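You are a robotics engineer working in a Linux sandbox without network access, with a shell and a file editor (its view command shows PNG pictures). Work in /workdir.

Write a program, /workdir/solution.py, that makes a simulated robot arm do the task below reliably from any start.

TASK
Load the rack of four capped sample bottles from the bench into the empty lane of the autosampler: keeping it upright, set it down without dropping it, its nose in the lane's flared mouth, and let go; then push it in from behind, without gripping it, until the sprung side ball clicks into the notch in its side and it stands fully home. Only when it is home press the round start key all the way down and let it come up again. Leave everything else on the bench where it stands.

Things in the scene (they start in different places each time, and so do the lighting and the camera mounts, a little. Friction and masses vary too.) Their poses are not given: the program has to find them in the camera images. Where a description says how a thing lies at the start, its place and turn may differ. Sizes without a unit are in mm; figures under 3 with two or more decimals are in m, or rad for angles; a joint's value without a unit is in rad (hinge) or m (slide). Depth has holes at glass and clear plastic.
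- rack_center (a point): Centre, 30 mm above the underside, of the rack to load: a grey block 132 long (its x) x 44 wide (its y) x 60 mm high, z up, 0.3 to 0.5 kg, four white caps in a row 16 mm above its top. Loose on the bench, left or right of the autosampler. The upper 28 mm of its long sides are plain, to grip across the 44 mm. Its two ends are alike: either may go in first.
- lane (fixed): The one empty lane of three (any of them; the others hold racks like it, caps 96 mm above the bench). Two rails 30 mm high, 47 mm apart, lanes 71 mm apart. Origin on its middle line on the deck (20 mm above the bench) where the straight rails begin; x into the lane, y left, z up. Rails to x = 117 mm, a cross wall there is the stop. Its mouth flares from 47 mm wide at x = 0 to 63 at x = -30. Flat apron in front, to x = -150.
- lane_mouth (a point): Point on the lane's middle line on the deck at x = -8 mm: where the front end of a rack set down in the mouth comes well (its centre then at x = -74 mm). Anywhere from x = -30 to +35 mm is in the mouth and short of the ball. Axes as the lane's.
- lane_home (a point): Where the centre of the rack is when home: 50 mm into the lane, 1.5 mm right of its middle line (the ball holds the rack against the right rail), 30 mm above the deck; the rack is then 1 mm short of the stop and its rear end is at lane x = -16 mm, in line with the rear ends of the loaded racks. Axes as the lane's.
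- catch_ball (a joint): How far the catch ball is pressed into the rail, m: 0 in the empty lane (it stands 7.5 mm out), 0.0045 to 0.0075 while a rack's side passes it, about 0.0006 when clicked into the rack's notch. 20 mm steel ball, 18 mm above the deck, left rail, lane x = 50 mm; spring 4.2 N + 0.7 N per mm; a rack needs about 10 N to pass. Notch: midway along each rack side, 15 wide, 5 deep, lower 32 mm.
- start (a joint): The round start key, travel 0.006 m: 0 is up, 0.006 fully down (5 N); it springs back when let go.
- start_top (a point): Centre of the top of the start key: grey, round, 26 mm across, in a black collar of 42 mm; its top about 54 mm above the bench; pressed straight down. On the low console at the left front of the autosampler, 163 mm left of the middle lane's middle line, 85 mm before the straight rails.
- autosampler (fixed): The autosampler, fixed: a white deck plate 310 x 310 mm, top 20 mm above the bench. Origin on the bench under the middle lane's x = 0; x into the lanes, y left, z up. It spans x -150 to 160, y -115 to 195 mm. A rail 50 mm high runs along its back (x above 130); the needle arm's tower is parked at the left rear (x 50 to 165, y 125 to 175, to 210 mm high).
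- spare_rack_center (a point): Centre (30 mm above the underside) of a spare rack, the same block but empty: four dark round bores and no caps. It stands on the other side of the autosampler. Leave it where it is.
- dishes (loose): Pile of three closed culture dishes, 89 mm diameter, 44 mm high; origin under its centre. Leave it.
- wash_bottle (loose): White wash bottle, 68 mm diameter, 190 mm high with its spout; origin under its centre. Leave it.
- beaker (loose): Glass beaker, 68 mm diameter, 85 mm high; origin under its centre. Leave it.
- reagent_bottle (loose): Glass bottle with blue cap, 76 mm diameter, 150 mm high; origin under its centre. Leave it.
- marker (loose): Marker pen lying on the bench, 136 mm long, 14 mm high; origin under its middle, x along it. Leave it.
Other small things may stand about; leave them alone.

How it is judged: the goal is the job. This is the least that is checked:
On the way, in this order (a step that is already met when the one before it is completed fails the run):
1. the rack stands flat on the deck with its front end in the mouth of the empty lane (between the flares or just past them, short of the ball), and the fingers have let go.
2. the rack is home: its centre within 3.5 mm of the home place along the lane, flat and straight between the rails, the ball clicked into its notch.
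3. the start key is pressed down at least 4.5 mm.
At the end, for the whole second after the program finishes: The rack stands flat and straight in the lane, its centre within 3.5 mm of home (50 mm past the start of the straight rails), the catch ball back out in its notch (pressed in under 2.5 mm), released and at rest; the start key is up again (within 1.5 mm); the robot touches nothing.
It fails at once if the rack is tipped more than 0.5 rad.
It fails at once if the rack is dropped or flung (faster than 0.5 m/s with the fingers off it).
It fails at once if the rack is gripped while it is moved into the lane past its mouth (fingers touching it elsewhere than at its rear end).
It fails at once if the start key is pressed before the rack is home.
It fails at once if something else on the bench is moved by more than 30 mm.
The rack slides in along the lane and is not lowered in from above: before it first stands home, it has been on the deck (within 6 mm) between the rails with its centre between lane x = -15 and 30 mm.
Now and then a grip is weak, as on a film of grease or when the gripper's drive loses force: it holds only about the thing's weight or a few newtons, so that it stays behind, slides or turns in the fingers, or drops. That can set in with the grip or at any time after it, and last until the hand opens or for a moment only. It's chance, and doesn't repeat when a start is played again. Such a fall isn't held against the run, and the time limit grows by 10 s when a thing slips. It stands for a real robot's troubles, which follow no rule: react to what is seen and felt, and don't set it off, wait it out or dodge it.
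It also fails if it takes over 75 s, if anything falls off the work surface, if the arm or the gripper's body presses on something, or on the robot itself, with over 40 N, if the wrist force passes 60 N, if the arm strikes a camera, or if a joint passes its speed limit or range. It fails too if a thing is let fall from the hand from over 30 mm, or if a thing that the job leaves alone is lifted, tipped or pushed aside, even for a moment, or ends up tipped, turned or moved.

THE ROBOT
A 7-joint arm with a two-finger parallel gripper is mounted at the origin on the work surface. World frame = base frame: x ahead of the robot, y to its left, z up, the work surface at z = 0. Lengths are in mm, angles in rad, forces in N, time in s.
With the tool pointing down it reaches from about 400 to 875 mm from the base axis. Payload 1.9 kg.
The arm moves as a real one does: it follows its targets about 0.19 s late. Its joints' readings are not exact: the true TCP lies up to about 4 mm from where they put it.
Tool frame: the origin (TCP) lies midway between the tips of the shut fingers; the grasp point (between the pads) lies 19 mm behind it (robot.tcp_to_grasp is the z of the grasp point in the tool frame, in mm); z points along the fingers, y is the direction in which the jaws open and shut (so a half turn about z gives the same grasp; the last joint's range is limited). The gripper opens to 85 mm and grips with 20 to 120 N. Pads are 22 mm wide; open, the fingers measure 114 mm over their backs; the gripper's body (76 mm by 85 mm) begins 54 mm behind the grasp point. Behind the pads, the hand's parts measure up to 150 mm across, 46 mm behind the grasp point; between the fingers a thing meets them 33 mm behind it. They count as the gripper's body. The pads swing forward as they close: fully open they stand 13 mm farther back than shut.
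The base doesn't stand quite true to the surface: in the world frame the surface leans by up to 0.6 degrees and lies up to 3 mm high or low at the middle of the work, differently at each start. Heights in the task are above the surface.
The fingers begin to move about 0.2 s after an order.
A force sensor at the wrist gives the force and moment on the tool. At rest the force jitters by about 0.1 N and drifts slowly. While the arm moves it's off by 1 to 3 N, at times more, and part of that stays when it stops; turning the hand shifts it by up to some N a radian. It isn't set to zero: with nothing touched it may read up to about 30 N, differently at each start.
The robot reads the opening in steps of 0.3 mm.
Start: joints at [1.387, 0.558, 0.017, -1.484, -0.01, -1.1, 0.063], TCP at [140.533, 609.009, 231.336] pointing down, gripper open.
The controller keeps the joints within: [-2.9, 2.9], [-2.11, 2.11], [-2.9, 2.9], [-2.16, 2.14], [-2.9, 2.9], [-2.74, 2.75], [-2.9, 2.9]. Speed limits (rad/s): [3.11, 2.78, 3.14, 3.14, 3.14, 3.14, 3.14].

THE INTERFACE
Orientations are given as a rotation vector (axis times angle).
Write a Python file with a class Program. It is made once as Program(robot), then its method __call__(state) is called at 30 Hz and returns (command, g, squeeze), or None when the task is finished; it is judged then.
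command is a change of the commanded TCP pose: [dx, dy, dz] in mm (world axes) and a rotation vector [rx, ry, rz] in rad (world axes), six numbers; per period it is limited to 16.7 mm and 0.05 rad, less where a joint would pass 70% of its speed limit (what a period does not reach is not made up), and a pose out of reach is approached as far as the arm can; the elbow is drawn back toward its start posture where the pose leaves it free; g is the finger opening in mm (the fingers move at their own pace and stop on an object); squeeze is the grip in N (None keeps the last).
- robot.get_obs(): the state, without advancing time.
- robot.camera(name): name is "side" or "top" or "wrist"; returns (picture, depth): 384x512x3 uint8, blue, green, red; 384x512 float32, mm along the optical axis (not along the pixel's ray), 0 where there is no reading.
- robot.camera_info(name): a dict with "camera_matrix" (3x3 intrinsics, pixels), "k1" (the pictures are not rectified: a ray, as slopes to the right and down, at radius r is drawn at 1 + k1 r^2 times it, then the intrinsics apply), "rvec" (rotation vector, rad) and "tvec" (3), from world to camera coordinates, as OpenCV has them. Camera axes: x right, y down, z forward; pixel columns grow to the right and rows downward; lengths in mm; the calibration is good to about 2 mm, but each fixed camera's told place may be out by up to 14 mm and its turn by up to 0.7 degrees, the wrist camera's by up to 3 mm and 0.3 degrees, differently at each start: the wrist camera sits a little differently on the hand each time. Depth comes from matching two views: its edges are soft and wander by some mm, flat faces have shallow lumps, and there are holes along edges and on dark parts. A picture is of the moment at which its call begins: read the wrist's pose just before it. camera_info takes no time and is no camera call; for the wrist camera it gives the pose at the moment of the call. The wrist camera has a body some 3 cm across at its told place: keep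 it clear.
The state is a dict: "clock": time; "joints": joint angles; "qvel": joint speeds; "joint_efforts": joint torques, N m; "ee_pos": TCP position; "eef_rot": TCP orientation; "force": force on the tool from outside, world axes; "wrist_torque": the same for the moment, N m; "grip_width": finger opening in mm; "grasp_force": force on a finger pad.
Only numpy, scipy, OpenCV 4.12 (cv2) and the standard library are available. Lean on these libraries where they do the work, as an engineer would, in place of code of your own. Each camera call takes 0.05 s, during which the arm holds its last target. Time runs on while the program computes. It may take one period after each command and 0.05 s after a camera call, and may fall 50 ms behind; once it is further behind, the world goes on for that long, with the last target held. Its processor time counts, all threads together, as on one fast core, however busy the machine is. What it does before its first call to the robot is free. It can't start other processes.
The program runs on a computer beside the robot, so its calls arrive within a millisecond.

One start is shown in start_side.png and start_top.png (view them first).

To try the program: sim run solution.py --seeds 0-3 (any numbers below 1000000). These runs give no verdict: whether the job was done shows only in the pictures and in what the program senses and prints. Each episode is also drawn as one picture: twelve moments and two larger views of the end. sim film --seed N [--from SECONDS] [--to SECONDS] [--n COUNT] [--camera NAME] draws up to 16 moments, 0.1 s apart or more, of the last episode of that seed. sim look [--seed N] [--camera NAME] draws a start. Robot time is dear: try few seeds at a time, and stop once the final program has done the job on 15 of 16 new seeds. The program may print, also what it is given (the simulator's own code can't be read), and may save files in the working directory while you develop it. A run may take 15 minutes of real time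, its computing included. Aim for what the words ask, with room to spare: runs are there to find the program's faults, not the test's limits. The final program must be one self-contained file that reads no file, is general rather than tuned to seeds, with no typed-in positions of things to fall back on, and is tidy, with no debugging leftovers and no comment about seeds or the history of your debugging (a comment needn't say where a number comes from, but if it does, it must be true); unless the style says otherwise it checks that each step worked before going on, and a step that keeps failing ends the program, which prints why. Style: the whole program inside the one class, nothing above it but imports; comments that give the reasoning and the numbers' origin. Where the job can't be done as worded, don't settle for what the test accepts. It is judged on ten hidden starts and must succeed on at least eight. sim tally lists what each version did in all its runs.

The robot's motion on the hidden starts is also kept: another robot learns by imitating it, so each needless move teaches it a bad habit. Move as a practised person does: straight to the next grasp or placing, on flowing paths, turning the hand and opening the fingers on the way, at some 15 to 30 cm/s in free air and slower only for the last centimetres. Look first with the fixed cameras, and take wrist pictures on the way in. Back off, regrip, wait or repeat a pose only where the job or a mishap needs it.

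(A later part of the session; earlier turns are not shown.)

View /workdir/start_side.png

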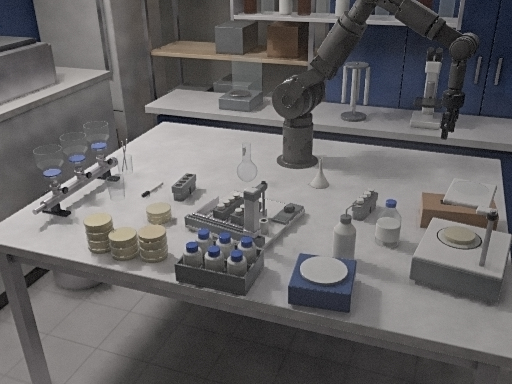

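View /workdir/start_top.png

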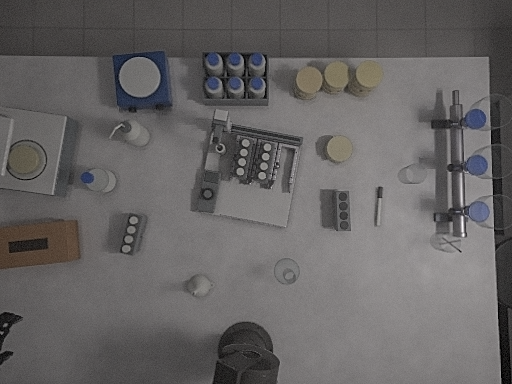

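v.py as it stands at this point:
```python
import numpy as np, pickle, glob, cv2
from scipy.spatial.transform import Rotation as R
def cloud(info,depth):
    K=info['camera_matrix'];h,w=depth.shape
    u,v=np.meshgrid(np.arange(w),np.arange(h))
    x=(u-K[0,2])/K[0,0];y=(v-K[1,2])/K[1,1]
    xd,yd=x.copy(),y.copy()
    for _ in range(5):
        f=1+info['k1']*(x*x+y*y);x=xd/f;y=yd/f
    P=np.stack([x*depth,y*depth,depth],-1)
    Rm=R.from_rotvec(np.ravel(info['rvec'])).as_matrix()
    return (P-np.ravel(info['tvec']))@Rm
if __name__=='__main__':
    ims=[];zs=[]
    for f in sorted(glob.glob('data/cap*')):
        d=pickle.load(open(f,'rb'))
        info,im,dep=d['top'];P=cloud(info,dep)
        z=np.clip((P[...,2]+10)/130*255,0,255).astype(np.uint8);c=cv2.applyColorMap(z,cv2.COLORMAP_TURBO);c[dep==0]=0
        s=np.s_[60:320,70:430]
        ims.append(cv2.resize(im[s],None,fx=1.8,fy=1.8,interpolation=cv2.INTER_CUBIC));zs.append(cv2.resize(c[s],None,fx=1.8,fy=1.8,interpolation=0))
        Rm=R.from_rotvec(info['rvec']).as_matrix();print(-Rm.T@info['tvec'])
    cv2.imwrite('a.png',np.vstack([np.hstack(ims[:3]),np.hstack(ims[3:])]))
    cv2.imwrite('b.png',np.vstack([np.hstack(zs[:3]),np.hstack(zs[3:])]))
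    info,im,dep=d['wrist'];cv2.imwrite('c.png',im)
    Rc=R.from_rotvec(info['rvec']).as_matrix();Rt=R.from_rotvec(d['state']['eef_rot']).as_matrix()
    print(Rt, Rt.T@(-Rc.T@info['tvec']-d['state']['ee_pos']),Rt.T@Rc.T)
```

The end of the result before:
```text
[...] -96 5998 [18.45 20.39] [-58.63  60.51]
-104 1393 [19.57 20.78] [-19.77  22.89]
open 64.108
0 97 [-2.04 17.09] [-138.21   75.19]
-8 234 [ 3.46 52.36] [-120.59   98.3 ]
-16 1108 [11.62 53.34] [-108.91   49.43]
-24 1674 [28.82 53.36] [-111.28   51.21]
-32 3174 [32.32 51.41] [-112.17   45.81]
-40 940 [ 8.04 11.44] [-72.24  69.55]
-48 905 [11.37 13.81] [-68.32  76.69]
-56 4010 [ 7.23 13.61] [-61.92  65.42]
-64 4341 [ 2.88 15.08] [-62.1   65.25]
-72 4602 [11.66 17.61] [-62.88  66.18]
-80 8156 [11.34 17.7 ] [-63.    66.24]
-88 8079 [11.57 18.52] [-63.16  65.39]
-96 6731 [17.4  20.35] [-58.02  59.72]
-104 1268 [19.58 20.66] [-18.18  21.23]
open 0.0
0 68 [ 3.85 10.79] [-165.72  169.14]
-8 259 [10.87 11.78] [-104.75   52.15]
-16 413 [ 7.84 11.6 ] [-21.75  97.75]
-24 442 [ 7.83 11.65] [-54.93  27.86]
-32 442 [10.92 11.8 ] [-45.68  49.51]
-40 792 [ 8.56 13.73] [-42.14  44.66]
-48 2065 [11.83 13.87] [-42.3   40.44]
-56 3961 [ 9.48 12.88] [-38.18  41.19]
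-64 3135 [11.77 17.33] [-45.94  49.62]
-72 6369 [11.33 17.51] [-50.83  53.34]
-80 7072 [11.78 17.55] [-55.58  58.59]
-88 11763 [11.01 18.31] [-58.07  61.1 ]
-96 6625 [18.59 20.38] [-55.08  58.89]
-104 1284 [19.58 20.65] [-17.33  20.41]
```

```bash
cd /workdir; cat > v5.py <<'E'
from v import *
np.set_printoptions(precision=1,suppress=True,linewidth=200)
log,pics,top=pickle.load(open('data/ex_558.pkl','rb'))
def ortho(info,im,dep,c,z,half=(110,220),res=1/3):
    xs=np.arange(half[0],-half[0],-res);ys=np.arange(half[1],-half[1],-res)
    G=np.stack(np.broadcast_arrays(c[0]+xs[:,None],c[1]+ys[None],z),-1).reshape(-1,3).astype(float)
    uv=cv2.projectPoints(G,info['rvec'],info['tvec'],info['camera_matrix'],np.array([info['k1'],0,0,0]))[0].reshape(len(xs),len(ys),2).astype(np.float32)
    Z=cloud(info,dep)[...,2].astype(np.float32);Z[dep==0]=-99
    return cv2.remap(im,uv,None,1),cv2.remap(Z,uv,None,0)
out=[]
for k,c,z,h in ((17,(590,10),96,(60,160)),(17,(520,10),54,(60,160)),(20,(590,-30),96,(40,160)),(15,(520,100),54,(40,160))):
    st,info,im,dep=pics[k];a,Z=ortho(info,im,dep,c,z,h)
    cc=cv2.applyColorMap(np.clip((Z-z+16)*10,0,255).astype(np.uint8),cv2.COLORMAP_TURBO);out.append(np.hstack([a,cc]))
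cv2.imwrite('a.png',np.vstack(out))
st,info,im,dep=pics[15];P=cloud(info,dep)[dep>0]
q=P[(P[:,2]>50)&(P[:,2]<58)&(abs(P[:,0]-525)<40)&(abs(P[:,1]-110)<60)];c=np.median(q,0);print(c)
r=np.hypot(*(P[:,:2]-c[:2]).T)
print([(a,round(np.median(P[(abs(r-a)<1)&(P[:,2]<70),2]),1)) for a in range(2,32,2)])
for nm,(info,im,dep) in (('top',top),('wrist',pics[7][1:])):
    P=cloud(info,dep)[dep>0];P=P[(P[:,0]>600)&(P[:,0]<780)&(abs(P[:,1]-370)<100)]
    for z in range(100,210,10):
        q=P[abs(P[:,2]-z)<5]
        if len(q):print(nm,z,len(q),q.min(0),q.max(0))
st,info,im,dep=pics[7];P=cloud(info,dep)[dep>0]
for z in (76,150):
    q=P[(abs(P[:,2]-z)<5)&(abs(P[:,0]-560)<80)&(abs(P[:,1]-(380 if z<100 else 480))<40)];print(z,q.min(0),q.max(0),np.median(q,0))
E
python3 v5.py
```

View /workdir/a.png

```text
[525.3 118.4  51.8]
[(2, np.float64(59.5)), (4, np.float64(59.3)), (6, np.float64(59.2)), (8, np.float64(58.6)), (10, np.float64(57.3)), (12, np.float64(50.7)), (14, np.float64(49.7)), (16, np.float64(48.6)), (18, np.float64(44.7)), (20, np.float64(38.7)), (22, np.float64(38.2)), (24, np.float64(37.5)), (26, np.float64(37.4)), (28, np.float64(37.3)), (30, np.float64(37.1))]
top 100 28 [671.7 319.3  95.3] [744.3 370.4 104.8]
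top 110 47 [671.2 320.7 105.1] [737.2 367.4 114.8]
top 120 79 [675.6 320.8 115.2] [735.8 378.2 125. ]
top 130 76 [659.9 325.3 125.1] [730.  374.5 134.9]
top 140 28 [672.5 334.4 135.1] [726.5 368.8 144.6]
top 150 31 [674.1 334.7 145.2] [724.3 360.3 154.8]
top 160 50 [674.  337.6 155. ] [718.8 358.7 164.7]
top 170 12 [669.7 348.8 166.2] [712.2 358.1 174.8]
top 180 13 [685.4 348.5 176. ] [709.9 354.8 182. ]
wrist 100 178 [669.9 323.1  95. ] [685.7 377.8 105. ]
wrist 110 165 [668.4 322.1 105. ] [686.5 375.  114.9]
wrist 120 390 [670.7 326.  115. ] [682.2 372.2 125. ]
wrist 130 85 [662.2 333.8 125. ] [679.1 362.3 133.6]
wrist 140 4 [657.5 343.2 136.2] [670.  346.4 142. ]
wrist 150 11 [656.5 339.2 145.5] [671.8 348.  153.7]
wrist 160 6 [652.6 343.6 156.5] [666.5 349.1 163.7]
wrist 170 17 [648.2 344.6 165.1] [660.9 352.2 174.7]
wrist 180 105 [646.3 345.7 175.3] [659.8 353.6 184.9]
wrist 190 134 [648.6 348.6 185. ] [657.6 353.3 189.4]
76 [494.5 365.7  71. ] [616.5 401.1  81. ] [539.5 382.9  77.7]
150 [538.5 473.7 145. ] [573.9 513.6 155. ] [562.1 477.8 150.1]
```

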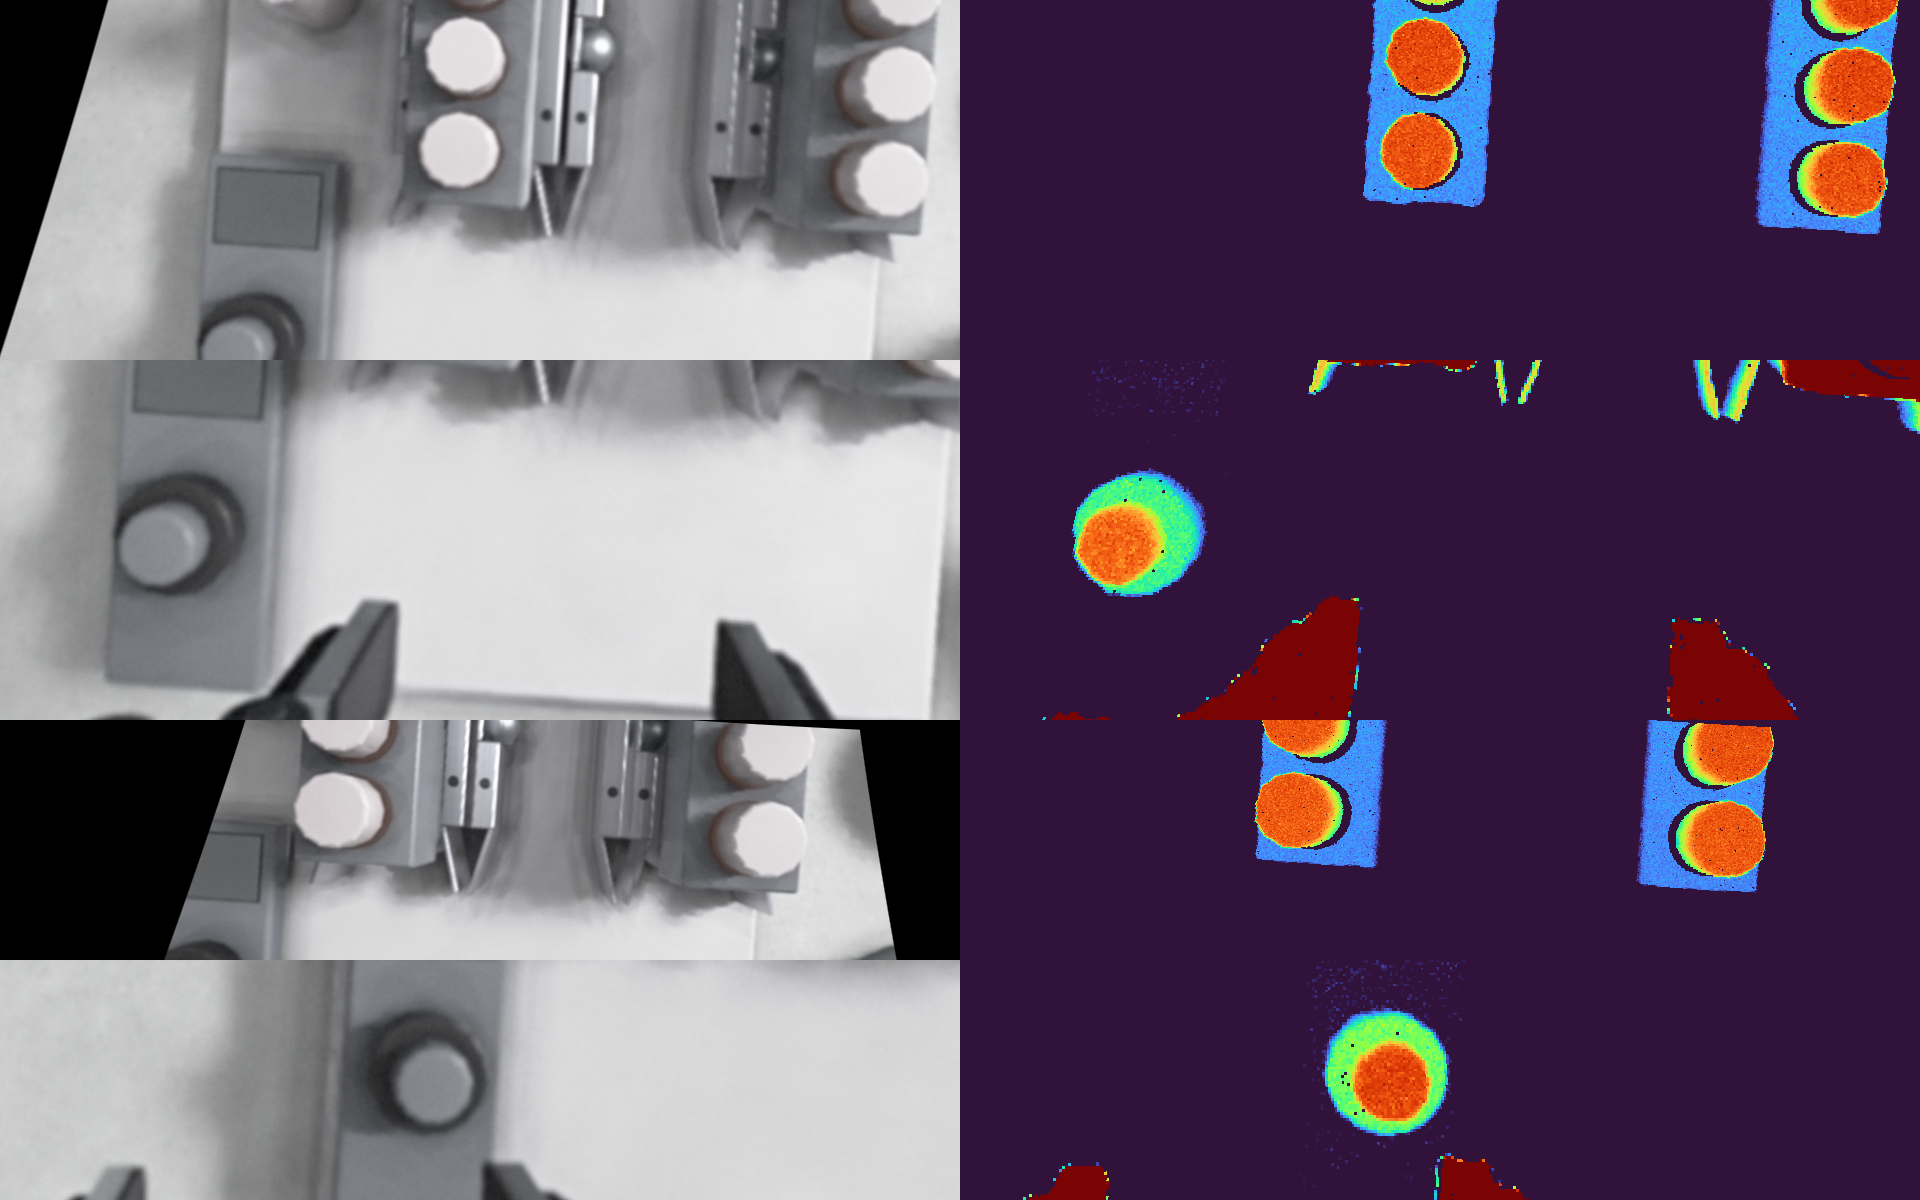

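```bash
cd /workdir; cat > solution.py <<'E'
import itertools
from collections import deque

import cv2
import numpy as np
from scipy.spatial.transform import Rotation


class Program:
    """Loads the rack into the empty lane, pushes it home and presses start.

    The top camera gives the layout to within some 25 mm. Wrist pictures taken
    on the way refine it from the flat round tops of the caps and the key, and
    watch the rack in the hand. Contacts are found with the wrist force.

    A frame is [x, y, z, yaw]. A hand pose is [x, y, z, yaw, lean]: the fingers
    point down, yaw is the heading of the camera's side of the hand, and a
    positive lean puts the fingertips ahead of the wrist. Units: mm, rad, N, s.
    """

    class Failed(Exception):
        """A step that cannot be made to work."""

    # From the task's description.
    RACK_HALF_LENGTH = 66.0
    CAP_TOP = 76.0                      # above the rack's underside
    DECK = 20.0
    LANES = (71.0, 0.0, -71.0)
    HOME_X, HOME_Y = 50.0, -1.5
    KEY = np.array([-85.0, 163.0, 54.0])
    PAD_HALF_WIDTH = 11.0
    # Measured in the pictures.
    CAP_X = np.array([-46.5, -15.5, 15.5, 46.5])
    DISC_RADIUS = 12.7                  # the caps and the key alike
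    CAMERA_AHEAD = 71.0                 # of the TCP

    # TCP above the rack's underside: the pads lie on the plain upper 28 mm
    # and the caps stay 10 mm short of the palm.
    GRIP_Z = 34.0
    # 8 mm spare on each side; any wider brings the knuckles near a neighbour.
    OPENING = 60.0
    SQUEEZE = 70.0
    # Nose at x = -11, where the flare leaves 4 mm on each side.
    PLACE_X = -77.0
    # While the rack travels sideways its nose stays 10 mm clear of the flares.
    TRAVEL_X = -106.0
    # TCP above the deck for the push: low enough not to tip the rack over the
    # ball (18 mm), high enough that only the pads are level with the rack.
    PUSH_Z = 26.0
    PUSH_LEAN = 0.07                    # so that the tips bear, not the pads' tops

    FAST, CARRY, NEAR, TOUCH = 280.0, 220.0, 100.0, 14.0     # mm/s
    ACCELERATION = 700.0
    TURN_ARM = 220.0                    # mm of path that a radian counts for
    ATTEMPTS = 4

    def __init__(self, robot):
        self.robot = robot
        self.rays = {}
        self.state = None
        self.time = 0.0                 # time along the paths
        self.forces = deque(maxlen=8)
        self.target = self.command = None
        self.opening = self.OPENING
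        self.rack = self.sampler = self.lane_y = self.landmarks = self.tall = None
        self.rack_seen = self.sampler_seen = False
        self.grip_x = 0.0               # where along the rack the pads hold it
        self.held = None                # rack's underside centre in the hand's frame
        self.next_picture = 0.0
        self.job = self.run()

    def __call__(self, state):
        if self.state is None:
            self.command = self.hand_pose(state)
            self.target = self.command.copy()
        else:
            # A period with a picture in it is longer; a long think is not made up.
            self.time += min(state["clock"] - self.state["clock"], 0.085)
        self.state = state
        self.forces.append(np.array(state["force"]))
        try:
            next(self.job)
        except StopIteration:
            return None
        except self.Failed as why:
            print(f"Stopped at {state['clock']:.1f} s: {why}")
            return None
        # Stay under the controller's limits, so that its pose remains known.
        step = self.target - self.command
        step /= max(1.0, np.linalg.norm(step[:3]) / 15.0, np.linalg.norm(step[3:]) / 0.045)
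        turn = self.attitude(self.command + step) * self.attitude(self.command).inv()
        self.command = self.command + step
        return np.r_[step[:3], turn.as_rotvec()], self.opening, self.SQUEEZE

    # ------------------------------------------------------------------ the job

    def run(self):
        self.survey()
        yield
        via = self.way_across()
        for _ in range(self.ATTEMPTS):
            if (yield from self.pick(via)) and (yield from self.carry()):
                break
            via = None
        else:
            raise self.Failed("the rack could not be brought to the lane's mouth")
        yield from self.push()
        yield from self.press_start()

    def way_across(self):
        """For a rack on the right, swing over the apron: the straight line
        passes too near the base, and from up there all the lanes are in view."""
        if self.local(self.sampler, self.rack)[1] > 0:
            return None
        return lambda: self.pose(self.sampler, -85.0, 120.0, 190.0)

    def pick(self, via):
        self.opening = self.OPENING
        self.rack_seen = False
        self.grip_x = self.choose_grip()

        def route():
            way = [via()] if via else []
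            return way + [self.pose(self.rack, self.grip_x - 10.0, 0, 150.0),
                          self.pose(self.rack, self.grip_x, 0, 80.0),
                          self.pose(self.rack, self.grip_x, 0, self.GRIP_Z)]

        def watch():
            here = self.state["ee_pos"]
            near = min(np.hypot(*(here - place[:3])[:2])
                       for place in (self.rack, self.pose(self.sampler, -85.0, 60.0, 0)))
            if near < 220.0 and here[2] - self.rack[2] > 95.0 and self.picture_due(0.25):
                discs = self.look()
                self.update_sampler(discs)
                self.update_rack(discs)
            return self.command[2] - self.rack[2] < 110.0 and not self.rack_seen

        speeds = [self.FAST] * (2 if via else 1) + [180.0, self.NEAR]
        if (yield from self.travel(route, speeds, watch, blend=150.0)):
            return False
        self.opening = 0.0
        yield from self.wait(1.0, lambda: self.state["grasp_force"] > 0.5 * self.SQUEEZE)
        self.held = np.array([-self.grip_x, 0.0, -self.GRIP_Z])
        return self.gripping()

    def choose_grip(self):
        """Grip at the middle, unless that puts the camera near something tall:
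        15 mm for its body and 40 for a thin spout that depth may miss."""
        for shift in (0.0, -8.0, -16.0, -24.0):
            camera = self.pose(self.rack, shift + self.CAMERA_AHEAD, 0, 0)[:2]
            if not np.any(np.linalg.norm(self.tall - camera, axis=1) < 55.0):
                break
        return shift

    def gripping(self):
        return abs(self.state["grip_width"] - 44.0) < 4.0

    def holding(self, frame, x, y, z):
        """Hand pose that puts the held rack's underside centre at x, y, z."""
        return self.pose(frame, *(np.array([x, y, z]) - self.held))

    def carry(self):
        x, y, z = self.local(self.sampler, self.rack)
        lane = self.lane_y
        # Carry low, so that a rack that slips has little way to fall: just
        # above the deck, or from the left just above the key.
        low = self.DECK + 12.0
        high = self.KEY[2] + 14.0 if y > 110.0 else low
        lift = self.command + [0, 0, high - z, 0, 0]
        if y > 110.0:
            stations = [(self.TRAVEL_X, min(y, 215.0), high), (self.TRAVEL_X, 95.0, high)]
        else:
            stations = [(self.TRAVEL_X, max(y, -140.0), high)]
        stations += [(self.TRAVEL_X, lane, low), (self.PLACE_X, lane, self.DECK + 5.0),
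                     (self.PLACE_X, lane, self.DECK - 7.0)]
        speeds = [140.0] + [self.CARRY] * (len(stations) - 2) + [70.0, self.TOUCH]
        touched = self.touch_sensor(np.array([0, 0, 1.0]), 6.0)

        def watch():
            if self.picture_due(0.25) and self.command[2] + self.held[2] > self.sampler[2] + self.DECK + 7:
                discs = self.look()
                self.update_sampler(discs)
                self.update_held(discs)
            at = self.local(self.sampler, self.command) + self.held
            return touched(at[2] < self.DECK + 4.0 and abs(at[1] - lane) < 5 and at[0] > self.PLACE_X - 3)

        yield from self.travel(
            lambda: [lift] + [self.holding(self.sampler, *s) for s in stations], speeds, watch, blend=40.0)
        self.ease_off()
        self.opening = self.OPENING
        yield from self.wait(1.0, lambda: self.state["grip_width"] > 48.0)
        return True

    def push(self):
        y, z = self.lane_y, self.DECK + self.PUSH_Z
        to_centre = self.RACK_HALF_LENGTH + self.PAD_HALF_WIDTH
        behind, home = self.PLACE_X - to_centre, self.HOME_X - to_centre

        def shut_when_clear():
            if self.local(self.sampler, self.command)[0] < behind:
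                self.opening = 0.0

        yield from self.travel(
            lambda: [self.pose(self.sampler, behind + 15.0, y, self.DECK + self.GRIP_Z),
                     self.pose(self.sampler, behind - 10.0, y, z)], [180.0, self.NEAR], shut_when_clear)
        yield from self.wait(1.0, lambda: self.state["grip_width"] < 25.0)
        back = -self.heading(self.sampler)
        rest = self.force()

        def watch():
            x = self.local(self.sampler, self.state["ee_pos"])[0]
            return (self.state["force"] - rest) @ back > (18.0 if x > home - 5 else 30.0)

        y += self.HOME_Y
        yield from self.travel(
            lambda: [self.pose(self.sampler, behind + 45.0, y, z, self.PUSH_LEAN),
                     self.pose(self.sampler, home - 8.0, y, z, self.PUSH_LEAN),
                     self.pose(self.sampler, home + 8.0, y, z, self.PUSH_LEAN)],
            [self.NEAR, self.NEAR, self.TOUCH], watch, blend=5.0)
        self.ease_off()
        self.look()

    def press_start(self):
        x, y, z = self.KEY
        touched = self.touch_sensor(np.array([0, 0, 1.0]), 10.0)

        def watch():
            at = self.local(self.sampler, self.command)
            if at[2] > z + 12.0 and self.picture_due(0.25):
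                self.update_sampler(self.look())
            return touched(at[2] < z + 4.0 and abs(at[1] - y) < 5)

        yield from self.travel(
            lambda: [self.pose(self.sampler, -65.0, self.lane_y, z + 15.0),
                     self.pose(self.sampler, x, y, z + 35.0),
                     self.pose(self.sampler, x, y, z + 3.0),
                     self.pose(self.sampler, x, y, z - 13.0)],
            [180.0, self.CARRY, self.NEAR, self.TOUCH], watch, blend=40.0)
        self.ease_off()
        yield from self.travel(lambda: [self.pose(self.sampler, x, y, z + 40.0)], [180.0])
        yield from self.wait(0.2)
        self.look()

    # ------------------------------------------------------------------- motion

    def travel(self, route, speeds, watch=None, blend=30.0):
        """Flows through the poses of route(), with a speed for each leg.

        route() is asked anew each period, so the path follows what the camera
        learns. Returns True if watch() broke the move off.
        """
        start = self.command.copy()
        poses = np.array([start] + route())
        times, weights = self.plan(poses, speeds, blend)
        begun = self.time - 1 / 30
        while True:
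            if watch and watch():
                self.target = self.command.copy()
                return True
            poses += 0.25 * (np.array([start] + route()) - poses)
            t = self.time - begun
            self.target = np.array([np.interp(t, times, w) for w in weights.T]) @ poses
            yield
            if t >= times[-1]:
                return False

    def plan(self, poses, speeds, blend):
        """Rounds the corners (quadratic Bezier) and times the path. Each sample
        is a set of weights on the poses, so that these may still shift."""
        points = poses * [1, 1, 1, self.TURN_ARM, self.TURN_ARM]
        legs = np.maximum(np.linalg.norm(np.diff(points, axis=0), axis=1), 1e-3)
        unit = np.eye(len(poses))
        u = np.linspace(0, 1, 30, endpoint=False)[:, None]
        weights, limits, last = [], [], unit[0]
        for i, speed in enumerate(speeds, start=1):
            final = i == len(speeds)
            cut = 0.0 if final else min(blend, 0.48 * legs[i - 1], 0.48 * legs[i])
            enter = unit[i] + (unit[i - 1] - unit[i]) * cut / legs[i - 1]
            weights.append(last + (enter - last) * u)
            limits += [speed] * len(u)
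            if not final:
                last = unit[i] + (unit[i + 1] - unit[i]) * cut / legs[i]
                weights.append((1 - u) ** 2 * enter + 2 * u * (1 - u) * unit[i] + u ** 2 * last)
                limits += list(np.linspace(speed, speeds[i], len(u)))
        weights = np.vstack(weights + [unit[-1]])
        steps = np.diff(weights @ points, axis=0)
        ds = np.maximum(np.linalg.norm(steps, axis=1), 1e-6)
        bend = np.linalg.norm(np.diff(steps / ds[:, None], axis=0), axis=1) / ds[1:]
        v = np.r_[0.0, np.minimum(limits[1:], np.sqrt(self.ACCELERATION / (bend + 1e-9))), 0.0]
        for i in range(len(ds)):
            v[i + 1] = min(v[i + 1], np.sqrt(v[i] ** 2 + 2 * self.ACCELERATION * ds[i]))
        for i in reversed(range(len(ds))):
            v[i] = min(v[i], np.sqrt(v[i + 1] ** 2 + 2 * self.ACCELERATION * ds[i]))
        return np.r_[0.0, np.cumsum(2 * ds / (v[1:] + v[:-1]))], weights

    def wait(self, seconds, until=lambda: False):
        end = self.time + seconds
        while self.time < end and not until():
            yield

    def ease_off(self):
        """After a contact, takes back the lead the command has over the arm."""
        self.target = np.r_[self.state["ee_pos"], self.command[3:]]

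    def force(self):
        return np.median(self.forces, axis=0)

    def touch_sensor(self, direction, threshold):
        """Returns touched(armed). The sensor's zero wanders as the arm moves,
        so it is taken anew for as long as no contact is expected."""
        zero = self.force()

        def touched(armed):
            if not armed:
                zero[:] = self.force()
            return (self.state["force"] - zero) @ direction > (threshold if armed else 20.0)
        return touched

    # ----------------------------------------------------------------- geometry

    @staticmethod
    def attitude(pose):
        return Rotation.from_euler("xyz", [np.pi, -pose[4], pose[3]])

    @staticmethod
    def hand_pose(state):
        _, pitch, yaw = Rotation.from_rotvec(state["eef_rot"]).as_euler("xyz")
        return np.r_[state["ee_pos"], yaw, -pitch]

    @staticmethod
    def axes(frame):
        c, s = np.cos(frame[3]), np.sin(frame[3])
        return np.array([[c, s, 0], [-s, c, 0], [0, 0, 1]])

    def heading(self, frame):
        return self.axes(frame)[0]

    def world(self, frame, points):
        return frame[:3] + np.asarray(points) @ self.axes(frame)

    def local(self, frame, points):
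        return (np.asarray(points)[..., :3] - frame[:3]) @ self.axes(frame).T

    def pose(self, frame, x, y, z, lean=0.0):
        return np.r_[self.world(frame, [x, y, z]), frame[3], lean]

    def fit_frame(self, model, seen, yaw=None):
        """Least-squares frame that lays the model's points on those seen."""
        if yaw is None:
            a, b = [(p - p.mean(axis=0))[:, :2] @ [1, 1j] for p in (model, seen)]
            yaw = np.angle(np.vdot(a, b))
        frame = np.array([0, 0, 0, yaw])
        frame[:3] = (seen - self.world(frame, model)).mean(axis=0)
        return frame

    def cap_row(self, x=0.0, y=0.0, z=0.0):
        """Cap tops of a rack whose underside centre is at x, y, z."""
        return np.array([[x + cap, y, z + self.CAP_TOP] for cap in self.CAP_X])

    def find_rows(self, caps, tolerance):
        """Every four caps in a line at a rack's pitch, ordered away from the base."""
        rows = []
        for a, b in itertools.combinations(sorted(caps, key=lambda c: c[0]), 2):
            if abs(np.linalg.norm(b - a) - np.ptp(self.CAP_X)) < tolerance:
                gaps = np.linalg.norm(np.linspace(a, b, 4)[:, None] - caps, axis=2)
                if gaps.min(axis=1).max() < tolerance:
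                    rows.append(caps[gaps.argmin(axis=1)])
        return rows

    # ------------------------------------------------------------------- vision

    def capture(self, name):
        """Picture, world point of each pixel, mask of readings, camera's place."""
        info = self.robot.camera_info(name)
        picture, depth = self.robot.camera(name)
        if name not in self.rays:
            k = np.asarray(info["camera_matrix"])
            v, u = np.indices(depth.shape, dtype=np.float32)
            drawn = np.dstack([(u - k[0, 2]) / k[0, 0], (v - k[1, 2]) / k[1, 1]]).astype(np.float32)
            ray = drawn
            for _ in range(3):
                ray = drawn / (1 + np.float32(info["k1"]) * (ray[..., :1] ** 2 + ray[..., 1:] ** 2))
            self.rays[name] = np.dstack([ray, np.ones_like(depth)])
        to_world = cv2.Rodrigues(np.asarray(info["rvec"], float))[0].T
        place = -to_world @ np.ravel(info["tvec"])
        points = cv2.transform(self.rays[name] * depth[..., None], np.c_[to_world, place])
        return picture, points, depth > 0, place

    def survey(self):
        """Finds the rack, the autosampler and its empty lane with the top camera."""
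        picture, points, valid, _ = self.capture("top")
        reach = np.hypot(points[..., 0], points[..., 1])
        valid &= (reach > 200) & (reach < 900) & (points[..., 0] > 150)
        # The camera's told pose is some way out, so heights count from the bench's plane.
        bench = points[valid][::12].astype(float)
        bench = bench[np.abs(bench[:, 2]) < 40]
        rows = np.c_[bench[:, :2], np.ones(len(bench))]
        plane = np.array([0, 0, np.median(bench[:, 2])])
        for band in (15, 8, 5, 4):
            on = np.abs(rows @ plane - bench[:, 2]) < band
            plane = np.linalg.lstsq(rows[on], bench[on, 2], rcond=None)[0]
        points[..., 2] -= points[..., :2] @ plane[:2] + plane[2]
        cloud = points[valid]

        # Caps are bright spots 8 pixels across; the logarithm takes out the lighting.
        grey = np.log(cv2.cvtColor(picture, cv2.COLOR_BGR2GRAY).astype(np.float32) + 10)
        spots = cv2.GaussianBlur(grey, (0, 0), 2.2) - cv2.GaussianBlur(grey, (0, 0), 4.0)
        caps = []
        for v, u in np.argwhere((spots == cv2.dilate(spots, np.ones((5, 5)))) & (spots > 0.1)):
            patch = np.s_[v - 2:v + 3, u - 2:u + 3]
            weight = np.maximum(spots[patch] - 0.5 * spots[v, u], 0) * valid[patch]
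            if np.count_nonzero(weight) >= 8:
                cap = np.average(points[patch].reshape(-1, 3), axis=0, weights=weight.ravel())
                if self.CAP_TOP - 10 < cap[2] < self.CAP_TOP + self.DECK + 8:
                    caps.append(cap)
        rows = self.find_rows(np.array(caps), 6.0)
        loose = [r for r in rows if abs(r[:, 2].mean() - self.CAP_TOP) < 6]
        loaded = [r for r in rows if abs(r[:, 2].mean() - self.CAP_TOP - self.DECK) < 6]
        self.find_sampler(loaded, cloud)
        self.find_rack(loose, cloud)
        self.tall = cloud[cloud[:, 2] > 125.0, :2]
        self.sampler[2] = self.rack[2] = 0.0

    def share_at(self, cloud, frame, patches):
        """Least share, over patches (x, y, half length, half width, height),
        of the points there that lie at that height."""
        p = self.local(np.r_[frame[:2], 0, frame[3]], cloud)
        shares = []
        for x, y, dx, dy, height in patches:
            z = p[(np.abs(p[:, 0] - x) < dx) & (np.abs(p[:, 1] - y) < dy), 2]
            shares.append(np.mean(np.abs(z - height) < 7) if len(z) else 0.0)
        return min(shares)

    def find_sampler(self, rows, cloud):
        """Tries each pair of rows in each pair of lanes; the right choice has
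        the apron, the empty lane and the key where they belong."""
        best = 0.5
        for pair, empty in itertools.product(itertools.permutations(rows, 2), self.LANES):
            model = np.vstack([self.cap_row(self.HOME_X, y + self.HOME_Y, self.DECK)
                               for y in self.LANES if y != empty])
            seen = np.vstack(pair)
            frame = self.fit_frame(model, seen)
            if np.abs(self.world(frame, model) - seen)[:, :2].max() > 6:
                continue
            score = self.share_at(cloud, frame, [(-90, 10, 45, 110, self.DECK), (20, empty, 30, 10, self.DECK),
                                                 (*self.KEY[:2], 9, 9, self.KEY[2] - 2)])
            if score > best:
                best, self.sampler, self.lane_y = score, frame, empty
                self.landmarks = np.vstack([self.KEY, model])
        if self.sampler is None:
            raise self.Failed("no autosampler with an empty lane in the top picture")

    def find_rack(self, rows, cloud):
        if not rows:
            raise self.Failed("no capped rack on the bench in the top picture")
        frames = [self.fit_frame(self.cap_row(), row) for row in rows]
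        self.rack = min(frames, key=lambda f: np.linalg.norm(f[:2] - self.sampler[:2]))

    def picture_due(self, interval):
        if self.time < self.next_picture:
            return False
        self.next_picture = self.time + interval
        return True

    def look(self):
        """Centres of the flat round tops, caps and key, in a wrist picture."""
        _, points, valid, camera = self.capture("wrist")
        cell, half = 2.0, 260.0
        p = points[valid & (points[..., 2] > 35) & (points[..., 2] < 200)]
        index = ((p[:, :2] - camera[:2] + half) / cell).astype(int)
        size = int(2 * half / cell)
        inside = (index.min(axis=1) >= 0) & (index.max(axis=1) < size)
        p, index = p[inside], index[inside]
        heights = np.zeros(size * size, np.float32)
        np.maximum.at(heights, index[:, 0] * size + index[:, 1], p[:, 2])
        heights = cv2.morphologyEx(heights.reshape(size, size), cv2.MORPH_CLOSE, np.ones((2, 2)), anchor=(0, 0)) if False else heights.reshape(size, size)
        heights = np.where(heights > 0, heights, cv2.medianBlur(heights, 3))
        # A top 18 mm across fits on such a disc, one 34 mm across only lower down.
        small, large = [cv2.getStructuringElement(cv2.MORPH_ELLIPSE, (n, n)) for n in (9, 17)]
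        tops = cv2.erode(heights, small)
        proud = tops - cv2.morphologyEx(heights, cv2.MORPH_OPEN, large) > 5
        _, labels, stats, centres = cv2.connectedComponentsWithStats(proud.astype(np.uint8))
        discs = []
        for (column, row), area in zip(centres[1:], stats[1:, cv2.CC_STAT_AREA]):
            if 5 <= area <= 70:
                disc = self.measure_disc(p, camera[:2] - half + (np.array([row, column]) + 0.5) * cell)
                if disc is not None:
                    discs.append(disc)
        return np.reshape(discs, (-1, 3))

    def measure_disc(self, points, guess):
        """Centre of the top at guess, if its outline is a whole circle of the right size."""
        near = points[np.abs(points[:, 0] - np.float32(guess[0])) < 16]
        radius = np.linalg.norm(near[:, :2] - guess, axis=1)
        if np.count_nonzero(radius < 8) < 20:
            return None
        z = np.median(near[radius < 8, 2])
        outline = cv2.convexHull(np.ascontiguousarray(near[(radius < 15.5) & (np.abs(near[:, 2] - z) < 2.5), :2]))
        m = cv2.moments(outline)
        circle = np.pi * self.DISC_RADIUS ** 2
        if not 0.88 * circle < m["m00"] < 1.15 * circle or cv2.minEnclosingCircle(outline)[1] > 15:
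            return None
        return np.array([m["m10"] / m["m00"], m["m01"] / m["m00"], z])

    def match(self, expected, discs, gate):
        """Which expected points have a disc within gate, and those discs."""
        if not len(discs):
            return np.zeros(len(expected), bool), discs
        gaps = np.linalg.norm(expected[:, None] - discs, axis=2)
        found = gaps.min(axis=1) < gate
        return found, discs[gaps.argmin(axis=1)[found]]

    def update_sampler(self, discs):
        # The caps repeat every 31 mm, so the first fix has to come from the key.
        if not self.sampler_seen:
            key = self.world(self.sampler, self.KEY)
            found, seen = self.match(key[None], discs[np.abs(discs[:, 2] - key[2]) < 12], 40.0)
            if not found[0]:
                return
            self.sampler[:3] += seen[0] - key
            self.sampler_seen = True
            if not self.rack_seen:
                self.rack[:3] += seen[0] - key
        found, seen = self.match(self.world(self.sampler, self.landmarks), discs, 9.0)
        if found.any():
            model = self.landmarks[found]
            spread = np.linalg.norm(np.ptp(model[:, :2], axis=0))
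            self.sampler = self.fit_frame(model, seen, None if spread > 120 else self.sampler[3])

    def update_rack(self, discs):
        for row in self.find_rows(discs, 3.0):
            frame = self.fit_frame(self.cap_row(), row)
            shift = frame[:3] - self.rack[:3]
            if np.linalg.norm(shift) < 45.0:
                if not self.sampler_seen:
                    self.sampler[:3] += shift
                self.rack, self.rack_seen = frame, True

    def update_held(self, discs):
        hand = self.hand_pose(self.state)
        model = self.cap_row(*self.held)
        found, seen = self.match(model, self.local(hand, discs), 12.0)
        if found.any():
            self.held = self.held + (seen - model[found]).mean(axis=0)
E
sed -i '/if False else/c\        heights = heights.reshape(size, size)' solution.py
cat > off.py <<'E'
import pickle,glob,time,numpy as np,sys
from solution import Program
np.set_printoptions(precision=1,suppress=True,linewidth=200)
class Fake:
    def camera_info(s,n): return s.v[0]
    def camera(s,n): return s.v[1],s.v[2]
if __name__=='__main__':
  for f in sorted(glob.glob('data/cap*')):
    d=pickle.load(open(f,'rb'))
    for v in (d['top'],(d['top'][0],)+tuple(d['top2'])):
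        r=Fake();r.v=v;p=Program(r);t=time.process_time();p.survey();print(p.rack[:2],round(p.rack[3],3),p.sampler[:2],round(p.sampler[3],3),p.lane_y,p.choose_grip(),round(time.process_time()-t,3))
  log,pics,top=pickle.load(open('data/ex_558.pkl','rb'))
  r=Fake();r.v=top;p=Program(r);p.survey();print(p.rack,p.sampler,p.sampler[3],p.rack[3])
  for st,*v in pics:
    r.v=v;t=time.process_time();D=p.look();t=time.process_time()-t;p.update_sampler(D);p.update_rack(D)
    f,s=p.match(p.world(p.sampler,p.landmarks),D,9)
    print(f"{st['clock']:.1f} {t:.3f}",len(D),p.rack[:3],round(p.rack[3],3),p.sampler[:3],round(p.sampler[3],3),np.nonzero(f)[0],*(p.local(p.sampler,s)-p.landmarks[f]))
E
python3 off.py
```

```text
[474.4 256. ] -0.116 [574.9 -49.1] -0.168 -71.0 0.0 0.056
[474.4 256. ] -0.119 [575.  -49.2] -0.167 -71.0 0.0 0.062
[ 414.8 -264.5] -0.352 [555.2 -62.5] 0.032 71.0 0.0 0.058
[ 414.8 -264.4] -0.347 [555.1 -62.5] 0.033 71.0 0.0 0.065
[ 411.  -344.5] -0.353 [596.7 -50.8] -0.203 -71.0 0.0 0.066
[ 410.9 -344.6] -0.353 [596.6 -51. ] -0.201 -71.0 0.0 0.075
[ 373.3 -248.6] -0.151 [569.4  13.3] 0.177 0.0 0.0 0.072
[ 373.4 -248.7] -0.149 [569.4  13.3] 0.177 0.0 0.0 0.086
[ 406.2 -237.4] 0.134 [600.7 -28.9] -0.177 0.0 0.0 0.071
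[ 406.3 -237.5] 0.132 [600.7 -28.8] -0.177 0.0 0.0 0.067
[441.2 433.5] 0.037 [597.1 -15.4] -0.096 -71.0 0.0 0.049
[441.2 433.4] 0.037 [597.3 -15.6] -0.094 -71.0 0.0 0.05
[559.6 380.    0.    0.1] [597.4 -52.8   0.   -0.1] -0.06637067313831509 0.09723673293363966
0.1 0.034 0 [559.6 380.    0. ] 0.097 [597.4 -52.8   0. ] -0.066 []
0.6 0.011 0 [559.6 380.    0. ] 0.097 [597.4 -52.8   0. ] -0.066 []
1.1 0.015 0 [559.6 380.    0. ] 0.097 [597.4 -52.8   0. ] -0.066 []
1.6 0.019 1 [559.6 380.    0. ] 0.097 [597.4 -52.8   0. ] -0.066 []
2.1 0.023 0 [559.6 380.    0. ] 0.097 [597.4 -52.8   0. ] -0.066 []
2.7 0.019 0 [559.6 380.    0. ] 0.097 [597.4 -52.8   0. ] -0.066 []
2.8 0.023 0 [559.6 380.    0. ] 0.097 [597.4 -52.8   0. ] -0.066 []
3.0 0.019 0 [559.6 380.    0. ] 0.097 [597.4 -52.8   0. ] -0.066 []
3.3 0.023 0 [559.6 380.    0. ] 0.097 [597.4 -52.8   0. ] -0.066 []
3.5 0.019 0 [559.6 380.    0. ] 0.097 [597.4 -52.8   0. ] -0.066 []
4.2 0.020 1 [559.6 380.    0. ] 0.097 [597.4 -52.8   0. ] -0.066 []
4.7 0.011 0 [559.6 380.    0. ] 0.097 [597.4 -52.8   0. ] -0.066 []
5.0 0.010 0 [559.6 380.    0. ] 0.097 [597.4 -52.8   0. ] -0.066 []
5.4 0.009 1 [557.4 381.4   6.7] 0.097 [595.3 -51.3   6.7] -0.066 [0] [0. 0. 0.]
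5.7 0.010 3 [557.4 381.4   6.7] 0.097 [594.9 -51.5   6.1] -0.066 [0] [0. 0. 0.]
6.0 0.010 3 [557.4 381.4   6.7] 0.097 [592.8 -51.4   6. ] -0.072 [0 1 2] [ 0.5 -0.4 -0.5] [-0.2 -0.   0.1] [-0.3  0.4  0.4]
6.3 0.015 2 [557.4 381.4   6.7] 0.097 [592.1 -52.1   5.1] -0.073 [0 1] [ 0.3 -0.3 -0.3] [-0.3  0.3  0.3]
6.6 0.018 2 [557.4 381.4   6.7] 0.097 [592.2 -51.9   4.7] -0.07 [0 6] [ 0.2 -0.5 -0.6] [-0.2  0.5  0.6]
6.8 0.017 4 [557.4 381.4   6.7] 0.097 [591.9 -52.1   4.7] -0.069 [0 2 5 6] [ 0.6 -0.9 -0.8] [-0.3 -0.2  0.3] [-0.   0.5  0. ] [-0.2  0.6  0.4]
7.1 0.018 5 [557.4 381.4   6.7] 0.097 [591.7 -52.1   4.6] -0.069 [0 1 2 5 6] [ 0.5 -0.6 -0.8] [-0.1 -0.2  0. ] [-0.3 -0.2  0.3] [0.1 0.4 0.1] [-0.3  0.5  0.4]
8.0 0.029 2 [557.4 381.4   6.7] 0.097 [591.9 -51.5   4.6] -0.067 [1 5] [ 0.  -0.3 -0.1] [0.  0.3 0.1]
8.0 0.027 2 [557.4 381.4   6.7] 0.097 [591.9 -51.5   4.5] -0.067 [1 5] [ 0.  -0.3 -0.1] [0.  0.3 0.1]
8.4 0.028 2 [557.4 381.4   6.7] 0.097 [591.8 -51.4   4.5] -0.068 [1 5] [ 0.  -0.3 -0. ] [0.  0.3 0. ]
8.8 0.021 0 [557.4 381.4   6.7] 0.097 [591.8 -51.4   4.5] -0.068 []
9.8 0.017 0 [557.4 381.4   6.7] 0.097 [591.8 -51.4   4.5] -0.068 []
11.2 0.017 1 [557.4 381.4   6.7] 0.097 [593.  -49.2   4.9] -0.068 [0] [-0.  0.  0.]
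```

```bash
cd /workdir; cat > off2.py <<'E'
from off import *
import cv2
log,pics,top=pickle.load(open('data/ex_558.pkl','rb'))
class P(Program):
    def measure_disc(self, points, guess):
        near = points[np.abs(points[:, 0] - np.float32(guess[0])) < 16]
        radius = np.linalg.norm(near[:, :2] - guess, axis=1)
        z = np.median(near[radius < 8, 2])
        outline = cv2.convexHull(np.ascontiguousarray(near[(radius < 15.5) & (np.abs(near[:, 2] - z) < 2.5), :2]))
        m = cv2.moments(outline)
        print('   ',guess,round(z,1),f"r={np.sqrt(m['m00']/np.pi):.2f} enc={cv2.minEnclosingCircle(outline)[1]:.2f}",np.array([m["m10"] / m["m00"], m["m01"] / m["m00"]]))
r=Fake();p=P(r)
for k in (4,7,9,10,16,17,20):
    print(k);r.v=pics[k][1:];p.look()
E
python3 off2.py
```

```text
4
    [511.  378.4] 83.9 r=11.76 enc=12.39 [511.  379.1]
    [529.2 609.6] 100.5 r=12.50 enc=15.24 [530.4 609.7]
    [542.5 381.3] 84.1 r=11.62 enc=12.17 [541.9 382.5]
    [553.  489.4] 158.6 r=13.51 enc=15.38 [553.2 489.7]
    [573.3 385.1] 84.7 r=11.62 enc=12.30 [573.  385.7]
    [604.7 388.2] 85.2 r=11.89 enc=12.41 [603.7 388.6]
7
    [511.  378.2] 83.1 r=11.37 enc=12.28 [511.5 378.6]
    [520.7 127.7] 54.9 r=8.34 enc=11.47 [521.2 129.4]
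    [541.7 381.6] 83.4 r=11.57 enc=12.23 [542.1 381.5]
    [557.4 489.9] 157.9 r=15.27 enc=15.45 [557.5 489.9]
    [572.  384.8] 83.8 r=11.51 enc=12.20 [573.1 384.7]
    [589.1 130.3] 40.5 r=11.74 enc=14.40 [587.5 132.7]
    [603.1 387.9] 84.5 r=11.76 enc=12.19 [602.6 388. ]
9
    [377.1 613.5] 80.8 r=13.25 enc=15.46 [378.1 613.2]
    [510.4 377.9] 83.1 r=11.74 enc=12.15 [511.2 378.7]
    [541.2 381.7] 83.4 r=11.62 enc=12.12 [542.2 382.1]
    [545.2 133.6] 39.5 r=12.50 enc=15.39 [545.4 135.8]
    [572.7 385.1] 83.8 r=11.86 enc=12.24 [572.8 385.4]
    [602.7 388.5] 84.5 r=11.77 enc=12.34 [602.7 388.5]
10
    [419.5 574.1] 81.2 r=14.56 enc=15.49 [419.6 573.9]
    [478.8 136. ] 38.5 r=14.22 enc=15.47 [478.4 137.4]
    [517.2 367. ] 68.2 r=10.96 enc=15.27 [518.8 366. ]
    [509.  378.8] 83.1 r=11.74 enc=12.07 [511.3 379.1]
    [527.8 418.4] 183.6 r=12.33 enc=15.43 [528.3 419. ]
    [526.7 393.2] 67.6 r=10.94 enc=15.17 [526.2 394.9]
    [532.6 328.9] 187.7 r=12.81 enc=15.33 [533.4 327.4]
    [541.1 382.7] 83.5 r=11.76 enc=12.21 [542.1 382.3]
    [555.7 483.9] 157.7 r=12.32 enc=15.39 [556.  484.7]
    [572.  385.9] 83.8 r=11.81 enc=12.23 [572.9 385.6]
    [602.7 389. ] 84.4 r=11.93 enc=12.33 [602.8 388.7]
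16
    [475.6 103.9] 36.1 r=14.13 enc=15.40 [475.8 104. ]
    [519.8 116. ] 58.7 r=12.09 enc=12.78 [519.5 116.4]
    [ 583.2 -105.2] 76.2 r=5.84 enc=12.94 [ 584.1 -103.2]
    [600.7  16.5] 101.4 r=11.93 enc=12.30 [600.4  17.3]
    [ 604.7 -110.2] 84.4 r=11.97 enc=15.43 [ 604.9 -110. ]
    [609.3 -22.9] 55.1 r=11.39 enc=15.37 [609.5 -22.5]
    [631.9  14. ] 101.8 r=11.76 enc=12.11 [631.3  15.2]
    [648.8 -28.4] 53.1 r=12.08 enc=15.47 [648.8 -26.7]
    [654.5  40.3] 53.8 r=11.13 enc=15.37 [655.   41.9]
    [661.4 -95.9] 55.7 r=13.95 enc=15.36 [659.8 -95.3]
17
    [519.2 117.1] 58.1 r=12.32 enc=13.08 [519.1 116.2]
    [524.1 -66.2] 196.8 r=12.93 enc=15.43 [524.7 -67.9]
    [528.5  33.7] 196.3 r=13.24 enc=15.47 [528.4  34.6]
    [ 590.  -125.5] 100.9 r=11.91 enc=12.48 [ 590.5 -123.9]
    [599.7  17.2] 100.9 r=11.68 enc=12.26 [599.7  16.9]
    [606.8 -20.7] 54.9 r=13.60 enc=15.47 [607.6 -18.4]
    [ 621.9 -128.2] 101.3 r=12.07 enc=12.72 [ 621.3 -126.2]
    [631.8  15.2] 101.2 r=11.91 enc=12.36 [630.7  14.7]
    [664.9  93. ] 70.8 r=11.55 enc=14.89 [666.2  92.7]
20
    [517.8 110. ] 56.9 r=11.35 enc=13.39 [518.3 113.7]
    [521.2 -95.2] 134.9 r=12.35 enc=15.43 [521.9 -98. ]
    [527.2  -5.4] 133.0 r=11.99 enc=15.45 [528.   -3.6]
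    [536.4 -32.7] 161.5 r=9.04 enc=15.01 [537.1 -31.3]
    [ 590. -125.] 100.6 r=12.29 enc=12.85 [ 590.5 -123.8]
    [600.   18.6] 100.5 r=12.28 enc=13.00 [600.   17.3]
    [ 618. -127.] 100.9 r=11.74 enc=14.51 [ 617.8 -125.4]
    [629.2  15.8] 100.8 r=11.66 enc=12.99 [629.6  15.4]
    [636.3 -96. ] 51.8 r=13.15 enc=15.08 [634.1 -94.9]
    [634.6 -19.5] 53.6 r=14.95 enc=15.47 [634.7 -19.2]
```

```bash
cd /workdir; python3 - <<'E'
s=open('solution.py').read()
s=s.replace("    DISC_RADIUS = 12.7                  # the caps and the key alike\n","    DISC_RADII = (11.1, 13.1)           # takes in the caps (12) and the key's top\n")
s=s.replace("""        circle = np.pi * self.DISC_RADIUS ** 2
        if not 0.88 * circle < m["m00"] < 1.15 * circle or cv2.minEnclosingCircle(outline)[1] > 15:
""","""        size = np.sqrt(m["m00"] / np.pi)
        if not self.DISC_RADII[0] < size < self.DISC_RADII[1] or cv2.minEnclosingCircle(outline)[1] > size + 1.2:
""")
s=s.replace("key[2]) < 12]","key[2]) < 16]")
open('solution.py','w').write(s)
E
python3 off.py | tail -26
cat > devtail.py <<'E'

import pickle as _pk
_Base = Program
class Program(_Base):
    def __init__(s, robot):
        super().__init__(robot); s.log=[]; s.pics=[]; s.notes=[]
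        np.set_printoptions(precision=1,suppress=True,linewidth=200)
    def capture(s,name):
        r=s.robot; outer=s
        class W:
            def camera_info(w,n): w.i=r.camera_info(n); return w.i
            def camera(w,n):
                c=r.camera(n)
                if n=='wrist': outer.pics.append((outer.state,w.i)+tuple(c))
                else: outer.top=(w.i,)+tuple(c)
                return c
        s.robot=W()
        try: return super().capture(name)
        finally: s.robot=r
    def look(s):
        d=super().look(); s.notes.append((s.state['clock'],d)); return d
    def travel(s,route,*a,**k):
        t=s.state['clock']; r=yield from super().travel(route,*a,**k)
        print(f"travel {t:.2f}-{s.state['clock']:.2f} broke={r} at",s.local(s.sampler,s.state['ee_pos']),'cmd',s.local(s.sampler,s.command),'held',s.held,'w',round(s.state['grip_width'],1))
        return r
    def __call__(s,st):
        out=super().__call__(st)
        s.log.append((dict(st),s.command.copy(),s.sampler.copy(),s.rack.copy(),None if s.held is None else s.held.copy(),s.opening))
        if hasattr(s,'fault'): out=s.fault(st,out)
        if out is None:
            name=f"/workdir/data/run_{s.log[0][3][0]:.0f}_{s.log[0][3][1]:.0f}.pkl"; print(name,'lane',s.lane_y)
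            _pk.dump((s.log,s.pics,s.top,s.notes),open(name,'wb'))
        return out
E
cat > mk.sh <<'E'
cat solution.py devtail.py $1 > dev.py
E
sh mk.sh; sim run dev.py --seeds 27
```

```text
0.1 0.029 0 [559.6 380.    0. ] 0.097 [597.4 -52.8   0. ] -0.066 []
0.6 0.010 0 [559.6 380.    0. ] 0.097 [597.4 -52.8   0. ] -0.066 []
1.1 0.014 0 [559.6 380.    0. ] 0.097 [597.4 -52.8   0. ] -0.066 []
1.6 0.018 3 [559.6 380.    0. ] 0.097 [597.4 -52.8   0. ] -0.066 []
2.1 0.018 4 [557.4 384.    8.5] 0.102 [595.3 -48.8   8.5] -0.066 []
2.7 0.018 4 [557.4 383.6   7.9] 0.102 [595.2 -49.1   7.9] -0.066 []
2.8 0.019 4 [557.3 383.3   7.8] 0.103 [595.1 -49.4   7.8] -0.066 []
3.0 0.019 4 [557.3 383.2   7.7] 0.103 [595.2 -49.6   7.7] -0.066 []
3.3 0.019 4 [557.4 383.4   7.7] 0.109 [595.2 -49.4   7.7] -0.066 []
3.5 0.023 4 [557.2 383.7   7.7] 0.107 [595.  -49.1   7.7] -0.066 []
4.2 0.025 4 [557.3 383.9   7.7] 0.104 [595.1 -48.8   7.7] -0.066 []
4.7 0.010 4 [557.2 383.7   7.6] 0.105 [595.  -49.1   7.6] -0.066 []
5.0 0.010 4 [557.4 383.4   7.6] 0.104 [595.2 -49.4   7.6] -0.066 []
5.4 0.008 5 [557.  383.2   7.3] 0.105 [595.3 -51.3   6.7] -0.066 [0] [0. 0. 0.]
5.7 0.011 5 [556.7 382.8   6.6] 0.108 [594.9 -51.5   6.1] -0.066 [0] [0. 0. 0.]
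6.0 0.011 3 [556.7 382.8   6.6] 0.108 [592.8 -51.4   6. ] -0.072 [0 1 2] [ 0.5 -0.4 -0.5] [-0.2 -0.   0.1] [-0.3  0.4  0.4]
6.3 0.015 3 [556.7 382.8   6.6] 0.108 [592.1 -51.9   5.3] -0.072 [0 1 2] [ 0.4 -0.4 -0.6] [-0.2  0.1  0.1] [-0.2  0.2  0.5]
6.6 0.017 5 [556.7 382.8   6.6] 0.108 [591.9 -51.9   4.9] -0.07 [0 1 2 5 6] [ 0.7 -0.4 -0.8] [-0.4 -0.3  0. ] [-0.4 -0.3  0.3] [0.1 0.6 0.1] [0.1 0.5 0.4]
6.8 0.016 5 [556.7 382.8   6.6] 0.108 [591.9 -52.2   4.7] -0.069 [0 1 2 5 6] [ 0.6 -0.9 -0.8] [-0.1 -0.2  0.1] [-0.3 -0.2  0.3] [-0.   0.5  0. ] [-0.2  0.6  0.4]
7.1 0.019 5 [556.7 382.8   6.6] 0.108 [591.7 -52.1   4.6] -0.069 [0 1 2 5 6] [ 0.5 -0.6 -0.8] [-0.1 -0.2  0. ] [-0.3 -0.2  0.3] [0.1 0.4 0.1] [-0.3  0.5  0.4]
8.0 0.027 2 [556.7 382.8   6.6] 0.108 [591.9 -51.5   4.6] -0.067 [1 5] [ 0.  -0.3 -0.1] [0.  0.3 0.1]
8.0 0.025 2 [556.7 382.8   6.6] 0.108 [591.9 -51.5   4.5] -0.067 [1 5] [ 0.  -0.3 -0.1] [0.  0.3 0.1]
8.4 0.027 2 [556.7 382.8   6.6] 0.108 [591.8 -51.4   4.5] -0.068 [1 5] [ 0.  -0.3 -0. ] [0.  0.3 0. ]
8.8 0.021 0 [556.7 382.8   6.6] 0.108 [591.8 -51.4   4.5] -0.068 []
9.8 0.017 0 [556.7 382.8   6.6] 0.108 [591.8 -51.4   4.5] -0.068 []
11.2 0.017 1 [556.7 382.8   6.6] 0.108 [593.  -49.2   4.9] -0.068 [0] [-0.  0.  0.]
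seed 27: stopped at 5.45 s: the force at the wrist passed 60 N (5.45 s)
  peaks (forces smoothed over 0.04 s; joint_speed as a share of its limit): {'wrist_N': 63.42, 'joint_speed': 0.13}
  printed:
    travel 0.08-3.17 broke=False at [-89.9 426.2  44.4] cmd [-90.1 425.1  34. ] held None w 60.0
    travel 3.50-3.53 broke=True at [-89.8 425.9  34.8] cmd [-90.1 425.1  34.7] held [ 24.   0. -34.] w 43.0
seed 27 drawn, picture: /workdir/pics/film_9_27.png
1 run
```

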